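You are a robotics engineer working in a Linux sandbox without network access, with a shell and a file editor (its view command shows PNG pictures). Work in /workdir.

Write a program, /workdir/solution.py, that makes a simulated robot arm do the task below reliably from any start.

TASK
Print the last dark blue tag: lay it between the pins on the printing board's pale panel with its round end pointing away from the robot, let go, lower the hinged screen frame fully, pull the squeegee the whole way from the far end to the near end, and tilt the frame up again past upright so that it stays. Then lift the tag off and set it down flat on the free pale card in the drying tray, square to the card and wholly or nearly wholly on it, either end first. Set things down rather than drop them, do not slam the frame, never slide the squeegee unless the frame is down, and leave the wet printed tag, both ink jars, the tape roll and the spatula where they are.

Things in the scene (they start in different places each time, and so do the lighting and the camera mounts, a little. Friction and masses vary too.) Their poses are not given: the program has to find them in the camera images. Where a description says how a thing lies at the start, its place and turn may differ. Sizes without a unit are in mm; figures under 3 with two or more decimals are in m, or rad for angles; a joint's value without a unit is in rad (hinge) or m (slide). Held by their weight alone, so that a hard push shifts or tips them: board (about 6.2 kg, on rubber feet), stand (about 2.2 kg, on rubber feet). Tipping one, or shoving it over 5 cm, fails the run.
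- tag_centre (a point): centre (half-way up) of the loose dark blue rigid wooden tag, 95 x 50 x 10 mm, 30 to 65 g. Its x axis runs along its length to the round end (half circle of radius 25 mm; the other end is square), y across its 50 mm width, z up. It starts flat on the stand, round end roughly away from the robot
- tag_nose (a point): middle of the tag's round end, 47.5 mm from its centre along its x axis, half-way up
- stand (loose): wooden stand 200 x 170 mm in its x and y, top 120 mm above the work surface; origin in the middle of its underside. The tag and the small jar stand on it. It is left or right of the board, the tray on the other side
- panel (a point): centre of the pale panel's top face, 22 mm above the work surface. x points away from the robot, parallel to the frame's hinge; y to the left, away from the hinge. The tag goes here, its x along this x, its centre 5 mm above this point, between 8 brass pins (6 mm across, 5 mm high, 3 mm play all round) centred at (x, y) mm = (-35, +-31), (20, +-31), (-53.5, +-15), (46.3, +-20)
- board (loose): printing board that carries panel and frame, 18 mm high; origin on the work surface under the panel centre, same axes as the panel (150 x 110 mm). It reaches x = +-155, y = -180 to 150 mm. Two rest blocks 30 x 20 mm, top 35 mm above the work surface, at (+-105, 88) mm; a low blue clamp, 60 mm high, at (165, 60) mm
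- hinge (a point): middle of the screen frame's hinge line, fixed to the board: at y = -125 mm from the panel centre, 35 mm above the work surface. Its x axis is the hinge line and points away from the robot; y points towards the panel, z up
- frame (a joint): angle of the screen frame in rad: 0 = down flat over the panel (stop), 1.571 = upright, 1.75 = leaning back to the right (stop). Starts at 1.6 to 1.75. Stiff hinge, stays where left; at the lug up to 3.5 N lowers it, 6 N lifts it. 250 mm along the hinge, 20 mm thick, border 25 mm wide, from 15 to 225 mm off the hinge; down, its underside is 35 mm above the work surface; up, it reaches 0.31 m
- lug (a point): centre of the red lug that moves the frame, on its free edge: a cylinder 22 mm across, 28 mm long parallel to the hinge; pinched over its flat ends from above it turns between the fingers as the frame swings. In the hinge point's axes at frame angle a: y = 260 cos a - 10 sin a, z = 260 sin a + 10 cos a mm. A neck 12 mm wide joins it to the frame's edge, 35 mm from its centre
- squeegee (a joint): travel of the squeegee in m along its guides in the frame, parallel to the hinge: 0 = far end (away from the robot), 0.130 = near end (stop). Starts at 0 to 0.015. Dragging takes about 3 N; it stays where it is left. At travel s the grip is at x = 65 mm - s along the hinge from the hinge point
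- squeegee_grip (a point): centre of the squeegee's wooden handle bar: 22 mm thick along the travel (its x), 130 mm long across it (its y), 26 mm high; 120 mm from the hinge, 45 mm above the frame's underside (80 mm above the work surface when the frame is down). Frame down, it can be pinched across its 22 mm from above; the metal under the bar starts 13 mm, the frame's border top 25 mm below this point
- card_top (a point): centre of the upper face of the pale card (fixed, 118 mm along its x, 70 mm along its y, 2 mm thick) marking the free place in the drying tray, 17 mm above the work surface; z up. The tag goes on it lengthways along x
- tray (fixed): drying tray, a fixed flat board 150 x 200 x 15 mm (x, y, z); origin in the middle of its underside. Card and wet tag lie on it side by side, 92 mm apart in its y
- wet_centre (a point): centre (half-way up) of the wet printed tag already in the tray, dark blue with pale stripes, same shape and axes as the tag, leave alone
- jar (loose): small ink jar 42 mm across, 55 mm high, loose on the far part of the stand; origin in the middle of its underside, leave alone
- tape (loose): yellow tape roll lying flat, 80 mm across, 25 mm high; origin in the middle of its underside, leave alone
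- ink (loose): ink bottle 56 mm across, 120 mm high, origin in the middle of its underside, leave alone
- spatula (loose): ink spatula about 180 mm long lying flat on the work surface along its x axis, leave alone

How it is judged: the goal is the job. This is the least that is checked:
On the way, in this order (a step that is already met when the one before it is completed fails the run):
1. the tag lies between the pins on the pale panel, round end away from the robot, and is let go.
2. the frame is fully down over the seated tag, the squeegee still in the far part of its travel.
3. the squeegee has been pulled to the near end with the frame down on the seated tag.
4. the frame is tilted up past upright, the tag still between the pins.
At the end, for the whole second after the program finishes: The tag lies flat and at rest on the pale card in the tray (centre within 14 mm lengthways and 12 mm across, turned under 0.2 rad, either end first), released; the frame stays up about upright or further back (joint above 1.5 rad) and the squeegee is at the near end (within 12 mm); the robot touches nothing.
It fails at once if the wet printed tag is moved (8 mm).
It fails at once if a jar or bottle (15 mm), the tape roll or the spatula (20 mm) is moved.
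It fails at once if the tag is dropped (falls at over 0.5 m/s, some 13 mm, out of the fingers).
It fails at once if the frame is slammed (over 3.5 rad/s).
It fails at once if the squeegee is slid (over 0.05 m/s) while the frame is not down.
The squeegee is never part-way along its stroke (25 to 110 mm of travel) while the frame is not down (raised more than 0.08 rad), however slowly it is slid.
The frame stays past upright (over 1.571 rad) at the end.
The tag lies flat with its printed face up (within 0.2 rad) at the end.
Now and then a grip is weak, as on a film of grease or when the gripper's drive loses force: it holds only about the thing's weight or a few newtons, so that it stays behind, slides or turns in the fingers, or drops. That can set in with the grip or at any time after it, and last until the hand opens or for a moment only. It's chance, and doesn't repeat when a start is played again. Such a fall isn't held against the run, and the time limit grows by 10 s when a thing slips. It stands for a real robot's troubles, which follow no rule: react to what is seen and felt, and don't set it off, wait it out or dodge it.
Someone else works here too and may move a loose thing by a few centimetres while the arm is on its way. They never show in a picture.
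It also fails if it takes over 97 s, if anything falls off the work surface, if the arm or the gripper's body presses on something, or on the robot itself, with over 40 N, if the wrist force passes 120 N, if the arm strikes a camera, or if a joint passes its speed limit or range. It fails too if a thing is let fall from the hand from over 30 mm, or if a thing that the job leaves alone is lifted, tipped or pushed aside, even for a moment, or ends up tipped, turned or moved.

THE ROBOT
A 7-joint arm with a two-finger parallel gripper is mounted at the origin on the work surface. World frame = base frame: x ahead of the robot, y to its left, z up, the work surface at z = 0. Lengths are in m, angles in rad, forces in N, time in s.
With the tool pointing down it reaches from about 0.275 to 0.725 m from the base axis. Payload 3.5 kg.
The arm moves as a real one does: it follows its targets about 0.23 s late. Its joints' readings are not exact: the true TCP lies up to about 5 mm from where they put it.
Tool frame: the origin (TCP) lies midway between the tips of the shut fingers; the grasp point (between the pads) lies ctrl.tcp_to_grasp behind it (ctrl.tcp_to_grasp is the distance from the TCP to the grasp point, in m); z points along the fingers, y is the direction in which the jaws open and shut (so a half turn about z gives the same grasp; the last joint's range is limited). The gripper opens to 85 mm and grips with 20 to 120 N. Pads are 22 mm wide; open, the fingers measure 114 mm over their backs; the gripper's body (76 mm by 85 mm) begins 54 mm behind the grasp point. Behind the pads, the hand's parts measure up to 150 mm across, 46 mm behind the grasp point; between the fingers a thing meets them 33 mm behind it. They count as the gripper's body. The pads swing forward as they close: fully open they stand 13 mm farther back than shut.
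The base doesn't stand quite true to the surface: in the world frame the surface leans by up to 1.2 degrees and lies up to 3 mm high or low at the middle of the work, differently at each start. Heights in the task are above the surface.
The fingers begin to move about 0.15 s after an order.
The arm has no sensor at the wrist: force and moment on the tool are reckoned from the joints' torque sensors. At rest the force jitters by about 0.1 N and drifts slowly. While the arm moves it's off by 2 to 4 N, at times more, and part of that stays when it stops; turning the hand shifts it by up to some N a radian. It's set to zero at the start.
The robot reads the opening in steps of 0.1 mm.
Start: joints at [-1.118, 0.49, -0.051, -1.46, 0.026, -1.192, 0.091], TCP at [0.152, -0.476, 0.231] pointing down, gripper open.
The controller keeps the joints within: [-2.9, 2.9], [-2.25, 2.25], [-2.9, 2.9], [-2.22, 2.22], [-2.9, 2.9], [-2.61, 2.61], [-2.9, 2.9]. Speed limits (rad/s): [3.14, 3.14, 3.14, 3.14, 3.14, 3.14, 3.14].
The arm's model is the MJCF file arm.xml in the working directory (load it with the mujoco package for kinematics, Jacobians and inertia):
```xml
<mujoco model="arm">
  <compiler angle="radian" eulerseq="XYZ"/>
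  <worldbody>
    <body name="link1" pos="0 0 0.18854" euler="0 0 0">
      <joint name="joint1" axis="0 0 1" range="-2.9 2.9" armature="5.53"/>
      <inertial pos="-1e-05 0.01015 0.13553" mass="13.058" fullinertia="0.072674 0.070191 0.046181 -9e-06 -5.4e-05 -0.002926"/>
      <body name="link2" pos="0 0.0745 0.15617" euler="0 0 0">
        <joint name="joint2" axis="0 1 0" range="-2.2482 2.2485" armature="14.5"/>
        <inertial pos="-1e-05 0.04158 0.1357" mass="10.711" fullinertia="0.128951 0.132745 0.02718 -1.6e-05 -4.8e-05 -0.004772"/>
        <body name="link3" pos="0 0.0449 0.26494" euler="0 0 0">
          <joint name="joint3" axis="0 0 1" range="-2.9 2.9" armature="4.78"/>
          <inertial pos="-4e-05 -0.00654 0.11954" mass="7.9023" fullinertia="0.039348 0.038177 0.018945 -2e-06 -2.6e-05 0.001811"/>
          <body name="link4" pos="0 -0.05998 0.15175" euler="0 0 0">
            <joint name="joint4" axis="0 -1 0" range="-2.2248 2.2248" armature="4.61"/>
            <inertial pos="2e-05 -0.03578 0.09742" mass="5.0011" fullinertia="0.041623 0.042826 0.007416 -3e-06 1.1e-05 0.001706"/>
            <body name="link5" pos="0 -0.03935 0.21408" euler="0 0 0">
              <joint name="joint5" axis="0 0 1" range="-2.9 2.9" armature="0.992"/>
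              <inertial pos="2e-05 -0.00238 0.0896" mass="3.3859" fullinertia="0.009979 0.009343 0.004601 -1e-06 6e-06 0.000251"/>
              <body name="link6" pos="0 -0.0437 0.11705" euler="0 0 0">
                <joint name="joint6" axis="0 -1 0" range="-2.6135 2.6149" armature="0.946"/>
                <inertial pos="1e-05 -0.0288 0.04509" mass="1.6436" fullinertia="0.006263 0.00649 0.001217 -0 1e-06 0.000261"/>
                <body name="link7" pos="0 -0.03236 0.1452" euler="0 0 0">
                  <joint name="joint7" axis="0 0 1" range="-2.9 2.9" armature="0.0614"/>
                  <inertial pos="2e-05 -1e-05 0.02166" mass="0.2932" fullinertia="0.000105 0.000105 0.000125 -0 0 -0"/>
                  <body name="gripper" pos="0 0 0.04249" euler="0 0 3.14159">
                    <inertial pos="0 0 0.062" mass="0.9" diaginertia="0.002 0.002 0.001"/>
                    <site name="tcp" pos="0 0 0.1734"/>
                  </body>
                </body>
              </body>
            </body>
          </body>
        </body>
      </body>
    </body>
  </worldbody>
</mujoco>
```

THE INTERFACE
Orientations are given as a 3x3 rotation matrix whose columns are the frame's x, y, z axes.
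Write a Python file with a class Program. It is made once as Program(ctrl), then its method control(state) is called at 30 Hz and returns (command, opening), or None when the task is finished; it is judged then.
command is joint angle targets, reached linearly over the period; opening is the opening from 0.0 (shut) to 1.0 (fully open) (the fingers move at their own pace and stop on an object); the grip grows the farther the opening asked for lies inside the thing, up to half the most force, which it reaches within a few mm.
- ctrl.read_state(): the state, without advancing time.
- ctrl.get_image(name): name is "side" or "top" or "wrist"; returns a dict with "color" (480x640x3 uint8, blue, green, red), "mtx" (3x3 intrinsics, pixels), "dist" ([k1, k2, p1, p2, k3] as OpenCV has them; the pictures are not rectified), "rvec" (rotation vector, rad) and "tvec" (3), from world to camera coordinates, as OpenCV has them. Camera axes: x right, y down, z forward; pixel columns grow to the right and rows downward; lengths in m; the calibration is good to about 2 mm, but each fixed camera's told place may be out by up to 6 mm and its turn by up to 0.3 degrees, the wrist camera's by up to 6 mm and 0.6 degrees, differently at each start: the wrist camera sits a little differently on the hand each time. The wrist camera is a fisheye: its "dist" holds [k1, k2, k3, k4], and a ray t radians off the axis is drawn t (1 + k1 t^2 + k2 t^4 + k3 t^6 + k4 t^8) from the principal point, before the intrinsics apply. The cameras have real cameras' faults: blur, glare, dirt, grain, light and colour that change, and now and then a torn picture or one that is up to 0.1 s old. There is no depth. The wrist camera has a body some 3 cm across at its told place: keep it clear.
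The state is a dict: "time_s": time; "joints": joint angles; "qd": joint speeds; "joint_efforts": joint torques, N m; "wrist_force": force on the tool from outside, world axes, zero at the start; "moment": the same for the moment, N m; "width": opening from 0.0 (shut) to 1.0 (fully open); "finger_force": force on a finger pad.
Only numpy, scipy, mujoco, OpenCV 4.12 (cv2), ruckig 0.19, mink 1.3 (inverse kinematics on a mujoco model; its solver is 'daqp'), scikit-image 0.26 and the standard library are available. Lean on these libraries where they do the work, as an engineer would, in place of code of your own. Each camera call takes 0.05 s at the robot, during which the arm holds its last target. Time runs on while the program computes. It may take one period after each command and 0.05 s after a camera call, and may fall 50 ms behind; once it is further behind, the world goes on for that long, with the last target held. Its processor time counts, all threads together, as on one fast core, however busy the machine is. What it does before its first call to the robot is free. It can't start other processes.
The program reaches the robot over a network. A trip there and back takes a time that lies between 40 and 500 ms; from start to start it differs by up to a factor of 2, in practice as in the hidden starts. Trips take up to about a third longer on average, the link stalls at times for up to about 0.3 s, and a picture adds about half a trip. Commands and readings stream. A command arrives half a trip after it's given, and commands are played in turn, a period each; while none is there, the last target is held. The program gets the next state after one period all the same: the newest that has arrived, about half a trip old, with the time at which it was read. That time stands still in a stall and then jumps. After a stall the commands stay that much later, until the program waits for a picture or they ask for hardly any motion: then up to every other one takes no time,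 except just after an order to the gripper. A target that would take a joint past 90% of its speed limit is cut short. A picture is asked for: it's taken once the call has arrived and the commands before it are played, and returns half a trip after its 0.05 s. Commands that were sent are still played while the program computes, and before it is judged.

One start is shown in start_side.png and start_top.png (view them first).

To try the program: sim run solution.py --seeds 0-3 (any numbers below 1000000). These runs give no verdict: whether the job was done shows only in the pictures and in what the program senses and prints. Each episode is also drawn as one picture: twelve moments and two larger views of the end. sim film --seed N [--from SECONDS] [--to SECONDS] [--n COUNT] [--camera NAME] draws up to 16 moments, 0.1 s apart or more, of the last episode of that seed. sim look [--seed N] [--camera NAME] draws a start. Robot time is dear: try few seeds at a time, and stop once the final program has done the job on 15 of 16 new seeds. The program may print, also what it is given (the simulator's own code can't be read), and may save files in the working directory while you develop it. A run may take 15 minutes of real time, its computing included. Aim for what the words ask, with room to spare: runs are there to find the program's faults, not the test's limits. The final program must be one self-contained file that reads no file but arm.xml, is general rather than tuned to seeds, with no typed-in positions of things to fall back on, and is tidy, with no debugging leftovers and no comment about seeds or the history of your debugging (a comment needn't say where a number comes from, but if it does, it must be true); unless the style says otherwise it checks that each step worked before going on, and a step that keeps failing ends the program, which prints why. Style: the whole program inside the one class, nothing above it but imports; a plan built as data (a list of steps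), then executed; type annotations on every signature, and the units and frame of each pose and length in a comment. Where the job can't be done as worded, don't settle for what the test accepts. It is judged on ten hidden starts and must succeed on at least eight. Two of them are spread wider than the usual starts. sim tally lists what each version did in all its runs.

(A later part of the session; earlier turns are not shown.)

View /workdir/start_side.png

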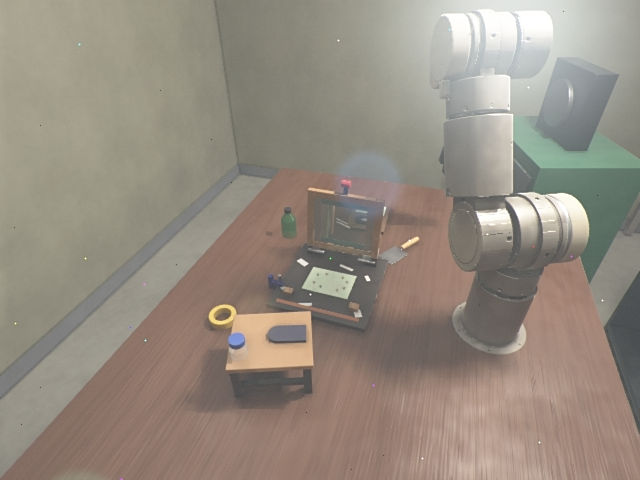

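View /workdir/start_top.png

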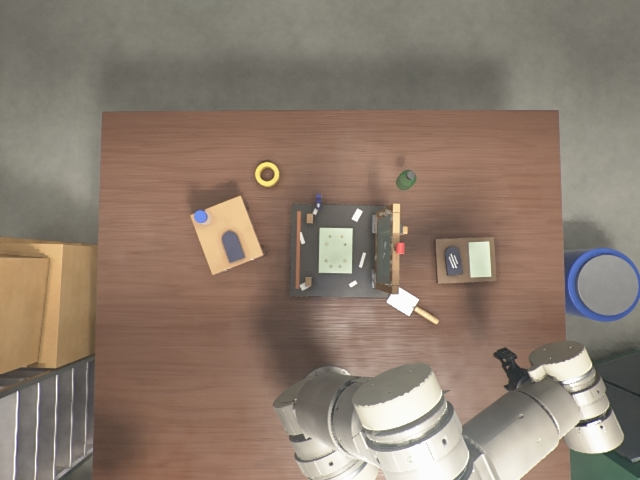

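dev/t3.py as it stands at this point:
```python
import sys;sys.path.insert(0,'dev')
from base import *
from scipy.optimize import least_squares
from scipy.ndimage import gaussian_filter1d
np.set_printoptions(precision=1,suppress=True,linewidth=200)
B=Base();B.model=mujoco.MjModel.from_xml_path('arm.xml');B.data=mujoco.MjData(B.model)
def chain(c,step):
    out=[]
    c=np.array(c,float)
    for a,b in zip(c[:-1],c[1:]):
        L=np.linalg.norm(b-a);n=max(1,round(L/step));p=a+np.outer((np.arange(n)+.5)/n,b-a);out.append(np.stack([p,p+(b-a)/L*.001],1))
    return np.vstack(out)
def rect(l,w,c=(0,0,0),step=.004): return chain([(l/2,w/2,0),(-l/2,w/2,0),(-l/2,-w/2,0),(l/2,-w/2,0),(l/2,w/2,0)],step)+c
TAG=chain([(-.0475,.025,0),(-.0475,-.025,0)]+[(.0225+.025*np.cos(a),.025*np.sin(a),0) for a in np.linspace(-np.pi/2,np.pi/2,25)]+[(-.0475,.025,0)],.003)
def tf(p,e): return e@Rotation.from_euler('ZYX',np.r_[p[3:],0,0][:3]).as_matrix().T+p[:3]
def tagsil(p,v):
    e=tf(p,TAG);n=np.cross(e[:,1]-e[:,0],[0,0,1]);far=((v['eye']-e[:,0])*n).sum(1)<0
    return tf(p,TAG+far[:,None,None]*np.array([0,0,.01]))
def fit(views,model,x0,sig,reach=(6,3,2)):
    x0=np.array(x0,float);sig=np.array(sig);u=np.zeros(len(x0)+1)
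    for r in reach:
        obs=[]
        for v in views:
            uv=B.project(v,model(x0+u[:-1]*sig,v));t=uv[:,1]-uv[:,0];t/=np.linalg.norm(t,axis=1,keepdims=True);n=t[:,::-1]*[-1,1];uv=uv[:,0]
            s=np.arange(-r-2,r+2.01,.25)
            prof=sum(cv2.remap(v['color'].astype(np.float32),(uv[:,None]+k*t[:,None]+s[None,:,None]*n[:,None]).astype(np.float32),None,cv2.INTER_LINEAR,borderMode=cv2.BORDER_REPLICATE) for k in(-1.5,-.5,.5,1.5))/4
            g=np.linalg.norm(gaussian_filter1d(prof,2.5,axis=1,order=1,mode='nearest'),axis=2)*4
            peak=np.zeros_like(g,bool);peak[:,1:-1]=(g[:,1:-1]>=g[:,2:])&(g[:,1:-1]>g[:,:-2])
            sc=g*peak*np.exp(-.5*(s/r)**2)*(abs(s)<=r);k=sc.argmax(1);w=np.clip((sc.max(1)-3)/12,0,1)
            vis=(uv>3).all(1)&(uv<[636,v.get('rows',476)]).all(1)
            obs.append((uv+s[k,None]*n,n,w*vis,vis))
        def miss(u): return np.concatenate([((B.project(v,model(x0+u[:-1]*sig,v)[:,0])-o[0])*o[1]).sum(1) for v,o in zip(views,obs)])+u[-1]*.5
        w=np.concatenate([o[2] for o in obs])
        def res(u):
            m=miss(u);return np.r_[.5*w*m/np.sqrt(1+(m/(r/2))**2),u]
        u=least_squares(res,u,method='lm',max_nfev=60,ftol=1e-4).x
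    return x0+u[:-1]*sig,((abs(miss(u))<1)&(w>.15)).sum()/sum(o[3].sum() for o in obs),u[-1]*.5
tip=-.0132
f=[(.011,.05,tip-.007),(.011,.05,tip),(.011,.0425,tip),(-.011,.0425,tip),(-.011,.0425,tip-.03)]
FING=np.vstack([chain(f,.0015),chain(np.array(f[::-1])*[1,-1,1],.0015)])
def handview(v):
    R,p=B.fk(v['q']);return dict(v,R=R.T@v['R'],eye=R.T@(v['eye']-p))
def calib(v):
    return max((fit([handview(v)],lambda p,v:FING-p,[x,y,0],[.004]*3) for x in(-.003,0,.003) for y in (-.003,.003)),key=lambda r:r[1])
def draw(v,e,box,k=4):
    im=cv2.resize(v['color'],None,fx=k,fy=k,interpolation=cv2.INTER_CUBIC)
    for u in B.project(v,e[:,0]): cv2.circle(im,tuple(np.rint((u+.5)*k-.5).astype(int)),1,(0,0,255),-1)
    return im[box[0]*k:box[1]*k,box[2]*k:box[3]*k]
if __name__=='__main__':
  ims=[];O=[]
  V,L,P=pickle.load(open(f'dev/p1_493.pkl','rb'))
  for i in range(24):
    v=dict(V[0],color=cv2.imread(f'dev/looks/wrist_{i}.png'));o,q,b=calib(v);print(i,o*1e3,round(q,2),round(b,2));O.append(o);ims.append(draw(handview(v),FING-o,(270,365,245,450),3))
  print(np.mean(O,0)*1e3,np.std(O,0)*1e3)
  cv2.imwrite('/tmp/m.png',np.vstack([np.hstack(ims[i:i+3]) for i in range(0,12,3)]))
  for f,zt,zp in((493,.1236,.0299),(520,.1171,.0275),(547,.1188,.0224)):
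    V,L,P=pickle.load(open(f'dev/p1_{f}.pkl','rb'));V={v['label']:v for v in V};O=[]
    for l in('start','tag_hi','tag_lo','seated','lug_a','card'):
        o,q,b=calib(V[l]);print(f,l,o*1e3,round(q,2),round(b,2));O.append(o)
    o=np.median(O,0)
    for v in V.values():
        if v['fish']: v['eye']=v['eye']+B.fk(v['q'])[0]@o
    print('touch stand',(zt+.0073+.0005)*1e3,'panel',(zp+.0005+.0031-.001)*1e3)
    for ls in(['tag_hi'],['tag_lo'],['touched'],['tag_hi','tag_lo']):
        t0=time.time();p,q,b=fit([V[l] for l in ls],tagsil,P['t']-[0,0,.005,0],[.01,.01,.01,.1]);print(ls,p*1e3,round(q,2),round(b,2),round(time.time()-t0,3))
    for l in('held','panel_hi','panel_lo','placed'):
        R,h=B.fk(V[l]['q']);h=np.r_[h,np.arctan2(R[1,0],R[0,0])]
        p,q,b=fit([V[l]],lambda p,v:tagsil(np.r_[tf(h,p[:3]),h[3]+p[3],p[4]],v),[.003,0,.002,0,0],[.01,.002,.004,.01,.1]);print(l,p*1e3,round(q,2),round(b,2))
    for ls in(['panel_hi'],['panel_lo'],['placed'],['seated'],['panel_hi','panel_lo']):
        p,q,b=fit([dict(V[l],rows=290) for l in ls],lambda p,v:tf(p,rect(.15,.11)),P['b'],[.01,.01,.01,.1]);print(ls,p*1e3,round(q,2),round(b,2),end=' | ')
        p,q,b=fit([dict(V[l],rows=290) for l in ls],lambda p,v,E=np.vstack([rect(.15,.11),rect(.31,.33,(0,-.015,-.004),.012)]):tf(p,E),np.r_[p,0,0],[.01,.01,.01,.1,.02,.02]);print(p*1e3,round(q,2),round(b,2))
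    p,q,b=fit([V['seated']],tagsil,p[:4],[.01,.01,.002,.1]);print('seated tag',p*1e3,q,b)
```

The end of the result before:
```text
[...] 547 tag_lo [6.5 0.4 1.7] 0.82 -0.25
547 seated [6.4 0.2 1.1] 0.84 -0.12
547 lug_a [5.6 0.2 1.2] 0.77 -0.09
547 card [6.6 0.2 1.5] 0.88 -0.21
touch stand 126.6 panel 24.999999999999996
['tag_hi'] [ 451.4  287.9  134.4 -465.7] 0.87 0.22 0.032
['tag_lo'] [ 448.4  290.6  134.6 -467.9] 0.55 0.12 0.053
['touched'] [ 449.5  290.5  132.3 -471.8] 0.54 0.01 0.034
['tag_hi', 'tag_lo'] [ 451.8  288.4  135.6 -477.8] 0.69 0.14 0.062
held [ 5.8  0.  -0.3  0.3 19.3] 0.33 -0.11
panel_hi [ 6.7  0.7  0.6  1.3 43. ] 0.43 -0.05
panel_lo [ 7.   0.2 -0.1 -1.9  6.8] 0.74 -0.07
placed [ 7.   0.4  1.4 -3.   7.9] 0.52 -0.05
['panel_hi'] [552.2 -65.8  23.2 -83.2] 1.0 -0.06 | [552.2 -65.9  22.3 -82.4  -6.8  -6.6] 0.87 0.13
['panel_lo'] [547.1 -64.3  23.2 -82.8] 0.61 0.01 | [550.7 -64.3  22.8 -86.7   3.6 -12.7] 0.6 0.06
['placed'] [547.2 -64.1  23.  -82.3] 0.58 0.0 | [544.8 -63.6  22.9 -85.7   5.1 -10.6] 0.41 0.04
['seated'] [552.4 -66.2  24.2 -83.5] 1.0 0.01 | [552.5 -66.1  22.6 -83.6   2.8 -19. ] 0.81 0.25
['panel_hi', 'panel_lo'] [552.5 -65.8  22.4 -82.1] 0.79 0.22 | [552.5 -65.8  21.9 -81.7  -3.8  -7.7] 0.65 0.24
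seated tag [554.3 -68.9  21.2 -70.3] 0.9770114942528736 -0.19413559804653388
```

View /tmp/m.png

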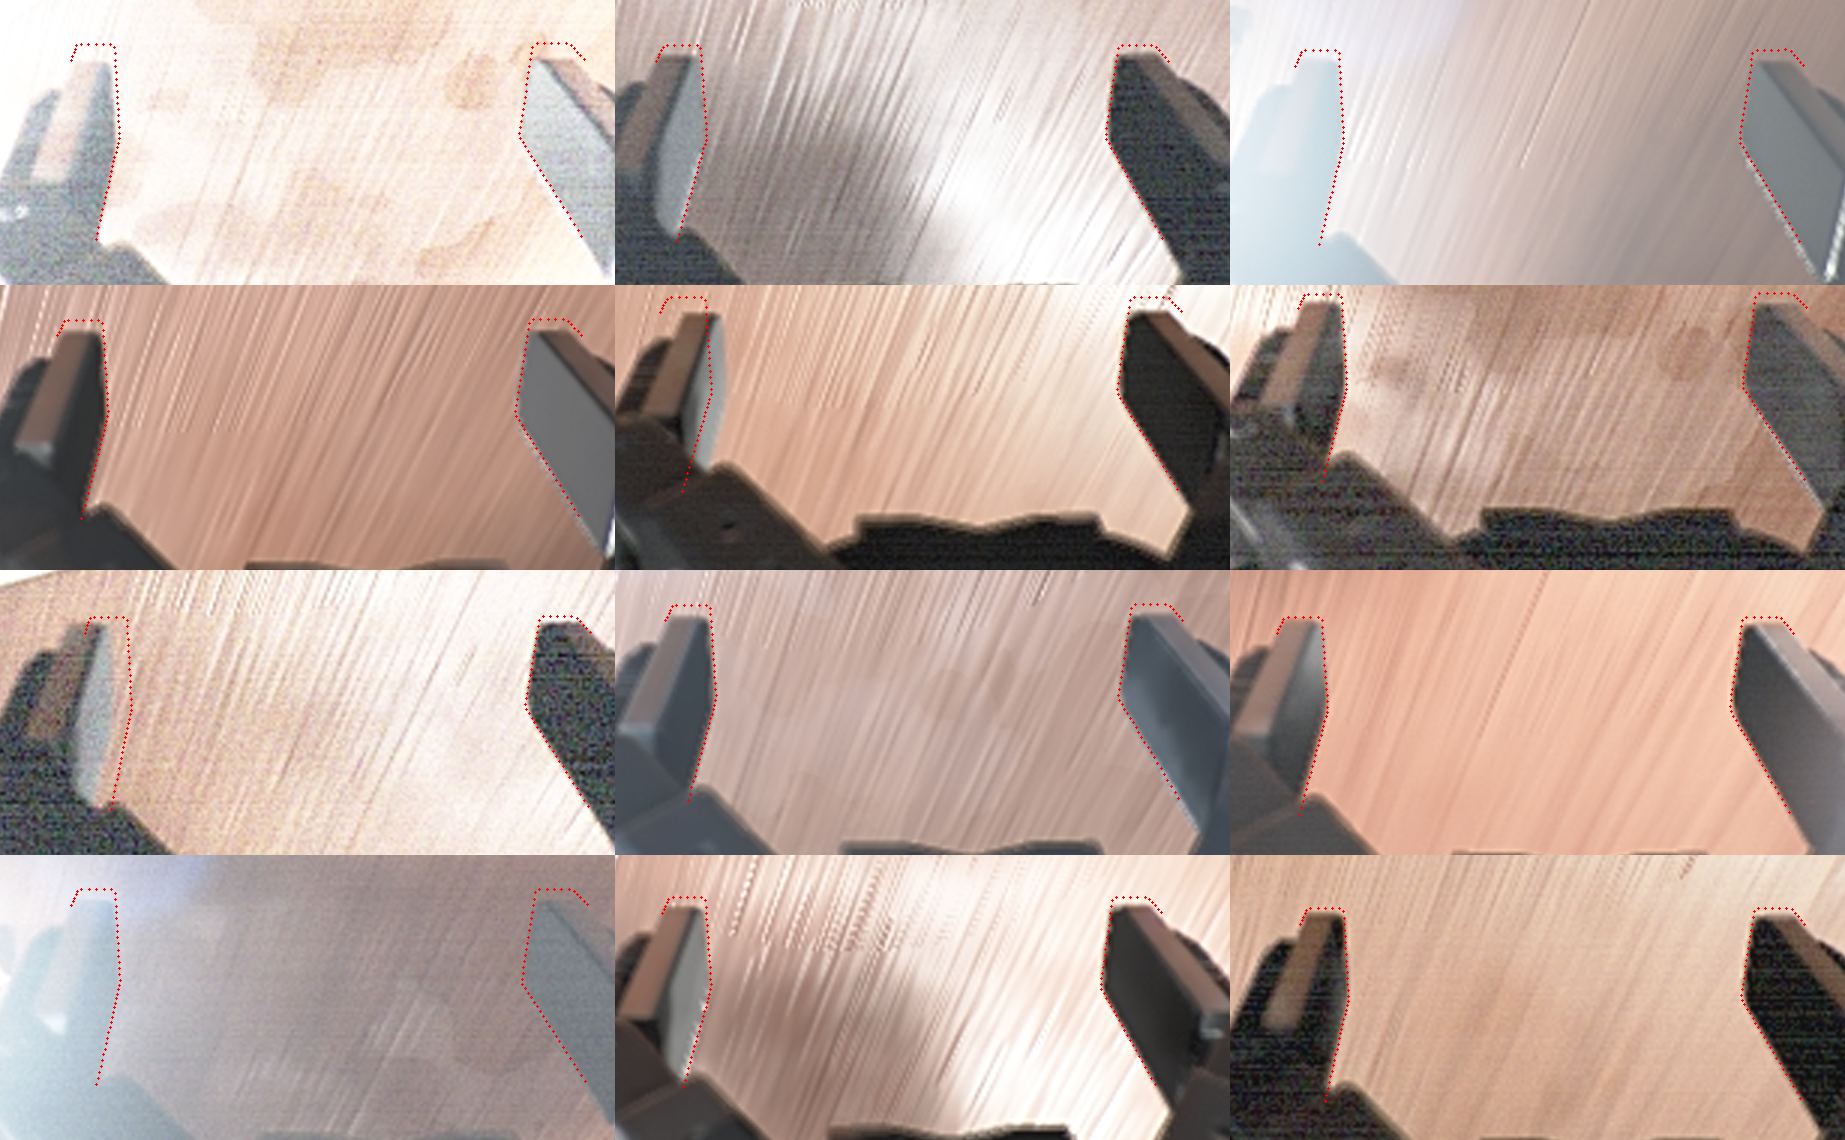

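```bash
cd /workdir; python - <<'E'
s=open('dev/t3.py').read()
a=s.index('def fit(');b=s.index('tip=-.0132')
s=s[:a]+'''
from scipy.stats import qmc
PALE=np.array([[.58,.58,.58]]);DARK=-np.array([[.3,.5,.8]]);BLUE=np.array([[.2,-.7,-.7],[1.2,-.6,-.6]])
def prof(v,e,r,tone):
    uv=B.project(v,e);t=uv[:,1]-uv[:,0];t/=np.linalg.norm(t,axis=1,keepdims=True);n=t[:,::-1]*[1,-1];uv=uv[:,0]
    s=np.arange(-r,r+.01,.25);im=v['color'].astype(np.float32)
    p=sum(cv2.remap(im,(uv[:,None]+k*t[:,None]+s[None,:,None]*n[:,None]).astype(np.float32),None,cv2.INTER_LINEAR,borderMode=cv2.BORDER_REPLICATE) for k in(-1.5,-.5,.5,1.5))
    g=(gaussian_filter1d(p,2.5,axis=1,order=1,mode='nearest')@tone.T).max(2).clip(0)
    vis=(uv>3).all(1)&(uv<[636,v.get('rows',476)]).all(1)
    return uv,n,s,g*vis[:,None],vis
def fit(views,model,x0,sig,tone=None,full=False):
    if tone is None: tone=PALE if 'rows' in views[0] else BLUE
    x0=np.array(x0,float);sig=np.array(sig);u=np.zeros(len(x0)+1)
    g1=np.linspace(-2,2,17);U=np.stack(np.meshgrid(g1,g1,g1[::2]),-1).reshape(-1,3);S=0
    for v in views:
        uv,n,s,g,vis=prof(v,model(x0,v),20,tone);g=gaussian_filter1d(g/(g+15),2,axis=1)
        J=np.array([((B.project(v,model(x0+np.eye(len(x0))[k]*sig,v)[:,0])-uv)*n).sum(1) for k in range(3)])
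        S=S+g[np.arange(len(g)),np.rint((U@J+20)*4).astype(int).clip(0,160)].sum(1)
    u[:3]=U[(S*(1-.01*(U**2).sum(1))).argmax()]
    for r in (4,2.5,2.5):
        obs=[]
        for v in views:
            uv,n,s,g,vis=prof(v,model(x0+u[:-1]*sig,v),r+2,tone)
            peak=np.zeros_like(g,bool);peak[:,1:-1]=(g[:,1:-1]>=g[:,2:])&(g[:,1:-1]>g[:,:-2])
            sc=g*peak*np.exp(-.5*(s/r)**2)*(abs(s)<=r);k=sc.argmax(1);w=np.clip((sc.max(1)-2)/10,0,1)
            obs.append((uv+s[k,None]*n,n,w,vis))
        def miss(u): return np.concatenate([((B.project(v,model(x0+u[:-1]*sig,v)[:,0])-o[0])*o[1]).sum(1) for v,o in zip(views,obs)])+u[-1]*.5
        w=np.concatenate([o[2] for o in obs])
        def res(u):
            m=miss(u);return np.r_[w*m/np.sqrt(1+(m/(r/2))**2),u]
        u=least_squares(res,u,method='lm',max_nfev=60,ftol=1e-4).x
    if full: return x0+u[:-1]*sig,obs
    return x0+u[:-1]*sig,((abs(miss(u))<1)&(w>.15)).sum()/sum(o[3].sum() for o in obs),u[-1]*.5
'''+s[b:]
s=s.replace("return max((fit([handview(v)],lambda p,v:FING-p,[x,y,0],[.004]*3) for x in(-.003,0,.003) for y in (-.003,.003)),key=lambda r:r[1])","return fit([handview(v)],lambda p,v:FING-p,[0,0,0],[.004]*3,DARK)")
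a=s.index('f=[(.011');b=s.index('def handview')
s=s[:a]+'''def fing(k):
    f=np.array([(k[0],k[1],-20),(k[0],k[1],-13.2),(k[0],k[2],-13.2),(k[3],42.5,-13.2),(k[4],42.5,-40)])*1e-3
    def seg(a,b,n):
        p=a+np.outer((np.arange(n)+.7)/(n+.4),b-a);return np.stack([p,p+(b-a)*.01],1)
    N=[4,6,14,14];m=f*[1,-1,1]
    return np.vstack([seg(f[i],f[i+1],N[i]) for i in range(4)]+[seg(m[i+1],m[i],N[i]) for i in range(4)]+[seg(np.array([k[5],y0,-72.7])*1e-3,np.array([k[5],y1,-72.7])*1e-3,8) for y0,y1 in((13,7),(-7,-13))])
K=[9.5,49.5,42.5,-11,-11,17]
if os.path.exists('dev/K.npy'):K=np.load('dev/K.npy')
FING=fing(K)
'''+s[b:]
s=s.replace("[.01,.01,.01,.1","[.004,.004,.005,.05").replace("[.01,.002,.004,.01,.1]","[.004,.001,.002,.01,.05]").replace("[.01,.01,.002,.1]","[.005,.005,.002,.1]")
open('dev/t3.py','w').write(s)
E
cat > dev/t4.py <<'E'
from t3 import *
V,L,P=pickle.load(open(f'dev/p1_493.pkl','rb'));h=handview(V[0])
# palm corners, mean pixel over the pictures
for uv in ((319,363),(403,363)):
  for z in(-.0517,-.06,-.0727):
    print(z,least_squares(lambda p:B.project(h,np.array([[*p,z]]))[0]-uv,[0,0]).x*1e3)
E
python dev/t4.py
```

```text
-0.0517 [-16.1 -19.1]
-0.06 [ -7.6 -19. ]
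-0.0727 [  5.4 -19. ]
-0.0517 [-16.5  22.7]
-0.06 [-8. 19.]
-0.0727 [ 5.1 13.3]
```

```bash
cd /workdir; python - <<'E'
s=open('dev/t3.py').read()
s=s.replace("+[seg(np.array([k[5],y0,-72.7])*1e-3,np.array([k[5],y1,-72.7])*1e-3,8) for y0,y1 in((13,7),(-7,-13))]","").replace(",-11,17]",",-11]").replace("N=[4,6,14,14]","N=[6,10,12,14]")
open('dev/t3.py','w').write(s)
E
cat > dev/t4.py <<'E'
from t3 import *
V,L,P=pickle.load(open(f'dev/p1_493.pkl','rb'));h=handview(V[0])
K=np.array(K,float)
for it in range(3):
    D=[fit([dict(h,color=cv2.imread(f'dev/looks/wrist_{i}.png'))],lambda p,v:fing(K)-p,[0,0,0],[.004]*3,DARK,True) for i in range(1,24)]
    def res(x):
        F=fing(x[:5])[:,0];O=x[5:].reshape(-1,3)
        return np.concatenate([((B.project(h,F-o*1e-3)-d[1][0][0])*d[1][0][1]).sum(1)*d[1][0][2] for o,d in zip(O,D)]+[O.ravel()/5])
    r=least_squares(res,np.r_[K,np.ravel([d[0] for d in D])*1e3],loss='soft_l1',f_scale=.5);K=r.x[:5];O=r.x[5:].reshape(-1,3);print(K,O.mean(0),O.std(0),r.cost)
np.save('dev/K.npy',K)
E
python dev/t4.py; python dev/t3.py
```

View /tmp/m.png

```text
[  7.   50.3  42.4 -13.1 -13.1] [-0.1  1.4  3. ] [2.3 2.3 2.5] 131.21131312669903
[  7.2  50.4  42.3 -12.8 -12.9] [-0.   1.4  3.2] [2.3 2.1 2.5] 125.73271806866232
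[  6.9  50.4  42.4 -13.  -13.2] [-0.1  1.4  2.9] [2.4 2.3 2.5] 124.20542767753413
0 [ 1.9 -1.3  3.7] 0.82 0.39
1 [1.1 5.2 2.9] 0.87 0.16
2 [3.5 0.1 1.3] 1.0 0.15
3 [-1.7  0.7  4.6] 0.99 0.08
4 [-2.   0.9 -2.8] 0.95 0.11
5 [-4.9 -0.4 -1.3] 0.99 0.2
6 [-0.8 -1.   5.9] 0.89 -0.06
7 [-1.1  2.5  3.2] 0.98 0.07
8 [0.7 3.2 3.3] 0.93 -0.06
9 [-0.9 -1.5  3. ] 0.99 0.05
10 [ 2.5  4.9 -1. ] 0.96 0.23
11 [ 3.9 -0.6  0.6] 1.0 -0.01
12 [-2.5  1.5  4.7] 0.99 -0.05
13 [-0.8 -1.9  4.5] 1.0 0.0
14 [ 1.9 -0.4  2.3] 0.95 0.09
15 [-1.6  6.3  4.1] 0.73 0.54
16 [2.2 2.1 5.2] 0.95 -0.13
17 [-4.6  2.2  5.6] 0.98 -0.07
18 [2.6 0.2 6.1] 0.77 -0.33
19 [0.8 4.3 1.9] 0.95 -0.18
20 [-1.5  0.8  4.4] 0.96 -0.11
21 [-3.2  0.8  3.9] 0.87 -0.06
22 [1.  0.1 0.1] 0.99 0.19
23 [0.1 0.6 7.7] 0.92 -0.14
[-0.1  1.2  3.1] [2.3 2.2 2.5]
493 start [ 1.8 -1.2  3.5] 0.81 0.39
493 tag_hi [ 2.5 -1.   3. ] 0.89 0.69
493 tag_lo [ 2.5 -0.9  4. ] 0.99 0.53
493 seated [ 1.8 -1.5  3.1] 0.89 0.37
493 lug_a [ 4.4 -2.9  0. ] 0.55 -0.08
493 card [ 2.6 -1.3  3.2] 0.96 0.5
touch stand 131.39999999999998 panel 32.5
['tag_hi'] [478.  448.5 121.8 222.5] 0.74 0.23 0.037
['tag_lo'] [477.6 449.5 125.5 226.9] 0.95 -0.1 0.031
['touched'] [477.5 449.4 126.1 223. ] 0.86 -0.22 0.034
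['tag_hi', 'tag_lo'] [479.4 450.2 129.  226.8] 0.88 0.84 0.061
held [ 8.4 -0.3 -1.   4.3 -9. ] 0.67 0.29
panel_hi [  7.5  -0.3  -0.6   8.  -28.5] 0.71 0.24
panel_lo [  7.2  -0.   -0.9   4.3 -36.7] 0.76 0.31
placed [  7.6  -0.1  -0.8   4.7 -47.6] 0.72 0.26
['panel_hi'] [489.9  25.   27.7  82.7] 0.92 -0.19 | [489.4  25.4  29.4  83.5  -3.9 -18.1] 0.89 0.41
['panel_lo'] [490.9  24.7  28.   84.2] 1.0 -0.12 | [490.1  24.2  25.8  84.2   9.7  13.8] 0.88 -1.31
['placed'] [491.   24.7  27.8  84.8] 1.0 -0.09 | [490.2  24.3  26.2  83.9  11.   13.2] 0.83 -1.2
['seated'] [489.9  24.9  29.3  83.4] 1.0 -0.34 | [489.9  24.5  24.3  82.3   8.    6.9] 0.88 -1.4
['panel_hi', 'panel_lo'] [490.4  24.8  26.2  82.6] 0.93 -0.76 | [490.4  24.6  26.2  83.3  11.5  10.5] 0.76 -0.82
seated tag [500.2  21.3  24.9  76.1] 1.0 0.371822811880173
520 start [1.1 5.2 2.9] 0.89 0.15
520 tag_hi [1.4 5.  2.4] 0.96 0.37
520 tag_lo [1.2 5.3 3.9] 0.79 0.39
520 seated [1.4 4.8 2. ] 0.98 0.43
520 lug_a [1.3 5.1 3.2] 0.7 -0.01
520 card [1.1 4.8 3.1] 0.96 0.23
touch stand 124.89999999999999 panel 30.099999999999998
['tag_hi'] [402.8 352.2 121.4 135.5] 1.0 -0.08 0.021
['tag_lo'] [400.  351.6 118.5 132.6] 0.94 -0.61 0.021
['touched'] [401.5 352.6 121.3 140.3] 0.82 -0.33 0.032
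['tag_hi', 'tag_lo'] [402.8 352.5 123.1 135.3] 0.89 0.21 0.04
held [  3.9  -0.2  -0.4   5.9 -32.5] 0.72 0.28
panel_hi [  4.    0.    0.5  11.  -49.6] 0.72 0.09
panel_lo [  3.5  -0.2  -0.3   5.  -33.2] 0.72 0.34
placed [  3.6  -0.2  -0.4   5.1 -34.6] 0.72 0.28
['panel_hi'] [520.4  43.6  22.3 -85.3] 1.0 -0.42 | [520.5  43.8  22.2 -87.4   0.5 -13.7] 0.86 -0.38
['panel_lo'] [520.9  43.7  23.8 -86.8] 1.0 -0.17 | [520.3  43.6  22.1 -87.6  20.2  -6.5] 0.87 -1.11
['placed'] [520.9  43.8  23.6 -87.5] 1.0 -0.15 | [520.4  43.7  22.4 -88.2  21.3  -6.5] 0.91 -1.05
['seated'] [520.1  43.3  25.  -87. ] 1.0 -0.15 | [520.5  43.2  22.1 -88.7  24.9 -10. ] 0.81 -0.72
['panel_hi', 'panel_lo'] [520.5  43.6  21.9 -86.2] 0.99 -0.7 | [520.7  43.6  21.8 -86.8  15.6  -5.6] 0.84 -0.62
seated tag [522.4  46.7  22.8 -93.1] 1.0 0.026586117665922875
547 start [3.4 0.1 1.3] 1.0 0.16
547 tag_hi [3.8 0.3 1.8] 0.94 -0.11
547 tag_lo [3.9 0.3 1.9] 1.0 0.12
547 seated [3.7 0.2 1.6] 0.96 -0.12
547 lug_a [3.6 0.2 1.4] 0.92 0.18
547 card [3.7 0.2 1.9] 0.95 -0.09
touch stand 126.6 panel 24.999999999999996
['tag_hi'] [ 449.8  289.9  125.1 -469.2] 0.99 0.58 0.038
['tag_lo'] [ 448.6  291.3  121.7 -469. ] 0.97 -0.1 0.033
['touched'] [ 448.7  291.7  122.3 -466.6] 0.9 0.02 0.033
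['tag_hi', 'tag_lo'] [ 449.9  290.3  124.5 -474.3] 0.81 0.35 0.065
held [  6.5  -0.2  -1.4  11.2 -17.6] 0.7 0.4
panel_hi [10.   0.7  1.5 -0.3 -3.2] 0.38 -0.11
panel_lo [  6.3  -0.   -0.8   7.5 -18.4] 0.69 0.34
placed [  7.3  -0.1   1.1   0.5 -53. ] 0.56 0.12
['panel_hi'] [549.5 -65.5  23.2 -82.8] 1.0 0.19 | [549.6 -65.7  21.7 -82.2  -7.5  -6.9] 0.85 -0.19
['panel_lo'] [550.1 -64.5  22.8 -83.1] 1.0 -0.03 | [549.8 -64.4  21.8 -85.5   8.3  -8.1] 0.79 -0.45
['placed'] [550.1 -64.3  22.6 -82.5] 1.0 -0.04 | [549.9 -64.2  21.7 -86.7   7.2  -6. ] 0.8 -0.47
['seated'] [549.7 -66.   23.5 -83.5] 1.0 -0.05 | [549.8 -65.8  22.  -83.    4.8 -23.4] 0.79 -0.3
['panel_hi', 'panel_lo'] [549.8 -65.5  21.9 -81.2] 0.87 -0.27 | [549.8 -65.5  21.3 -81.2  -4.6  -8.5] 0.64 -0.33
seated tag [551.6 -68.8  20.  -70.7] 0.9770114942528736 0.14045524223973588
```

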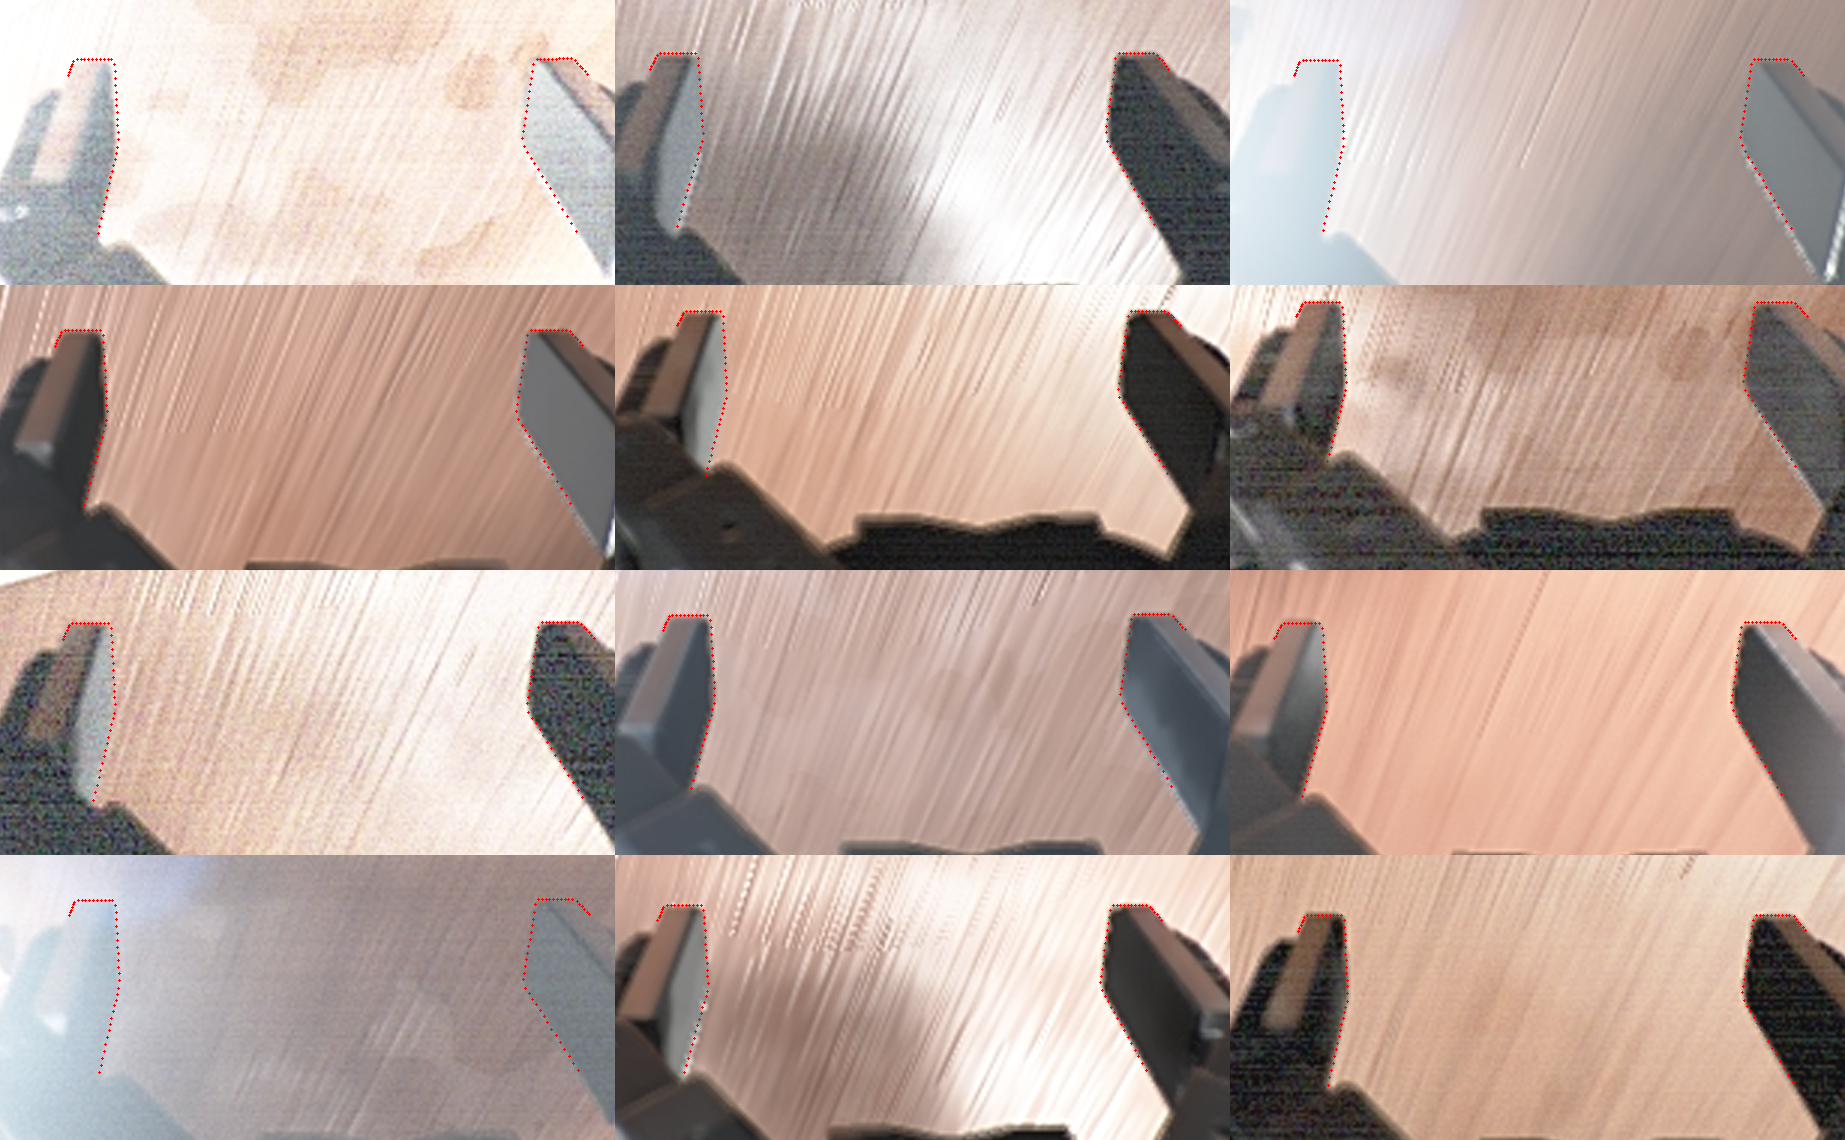

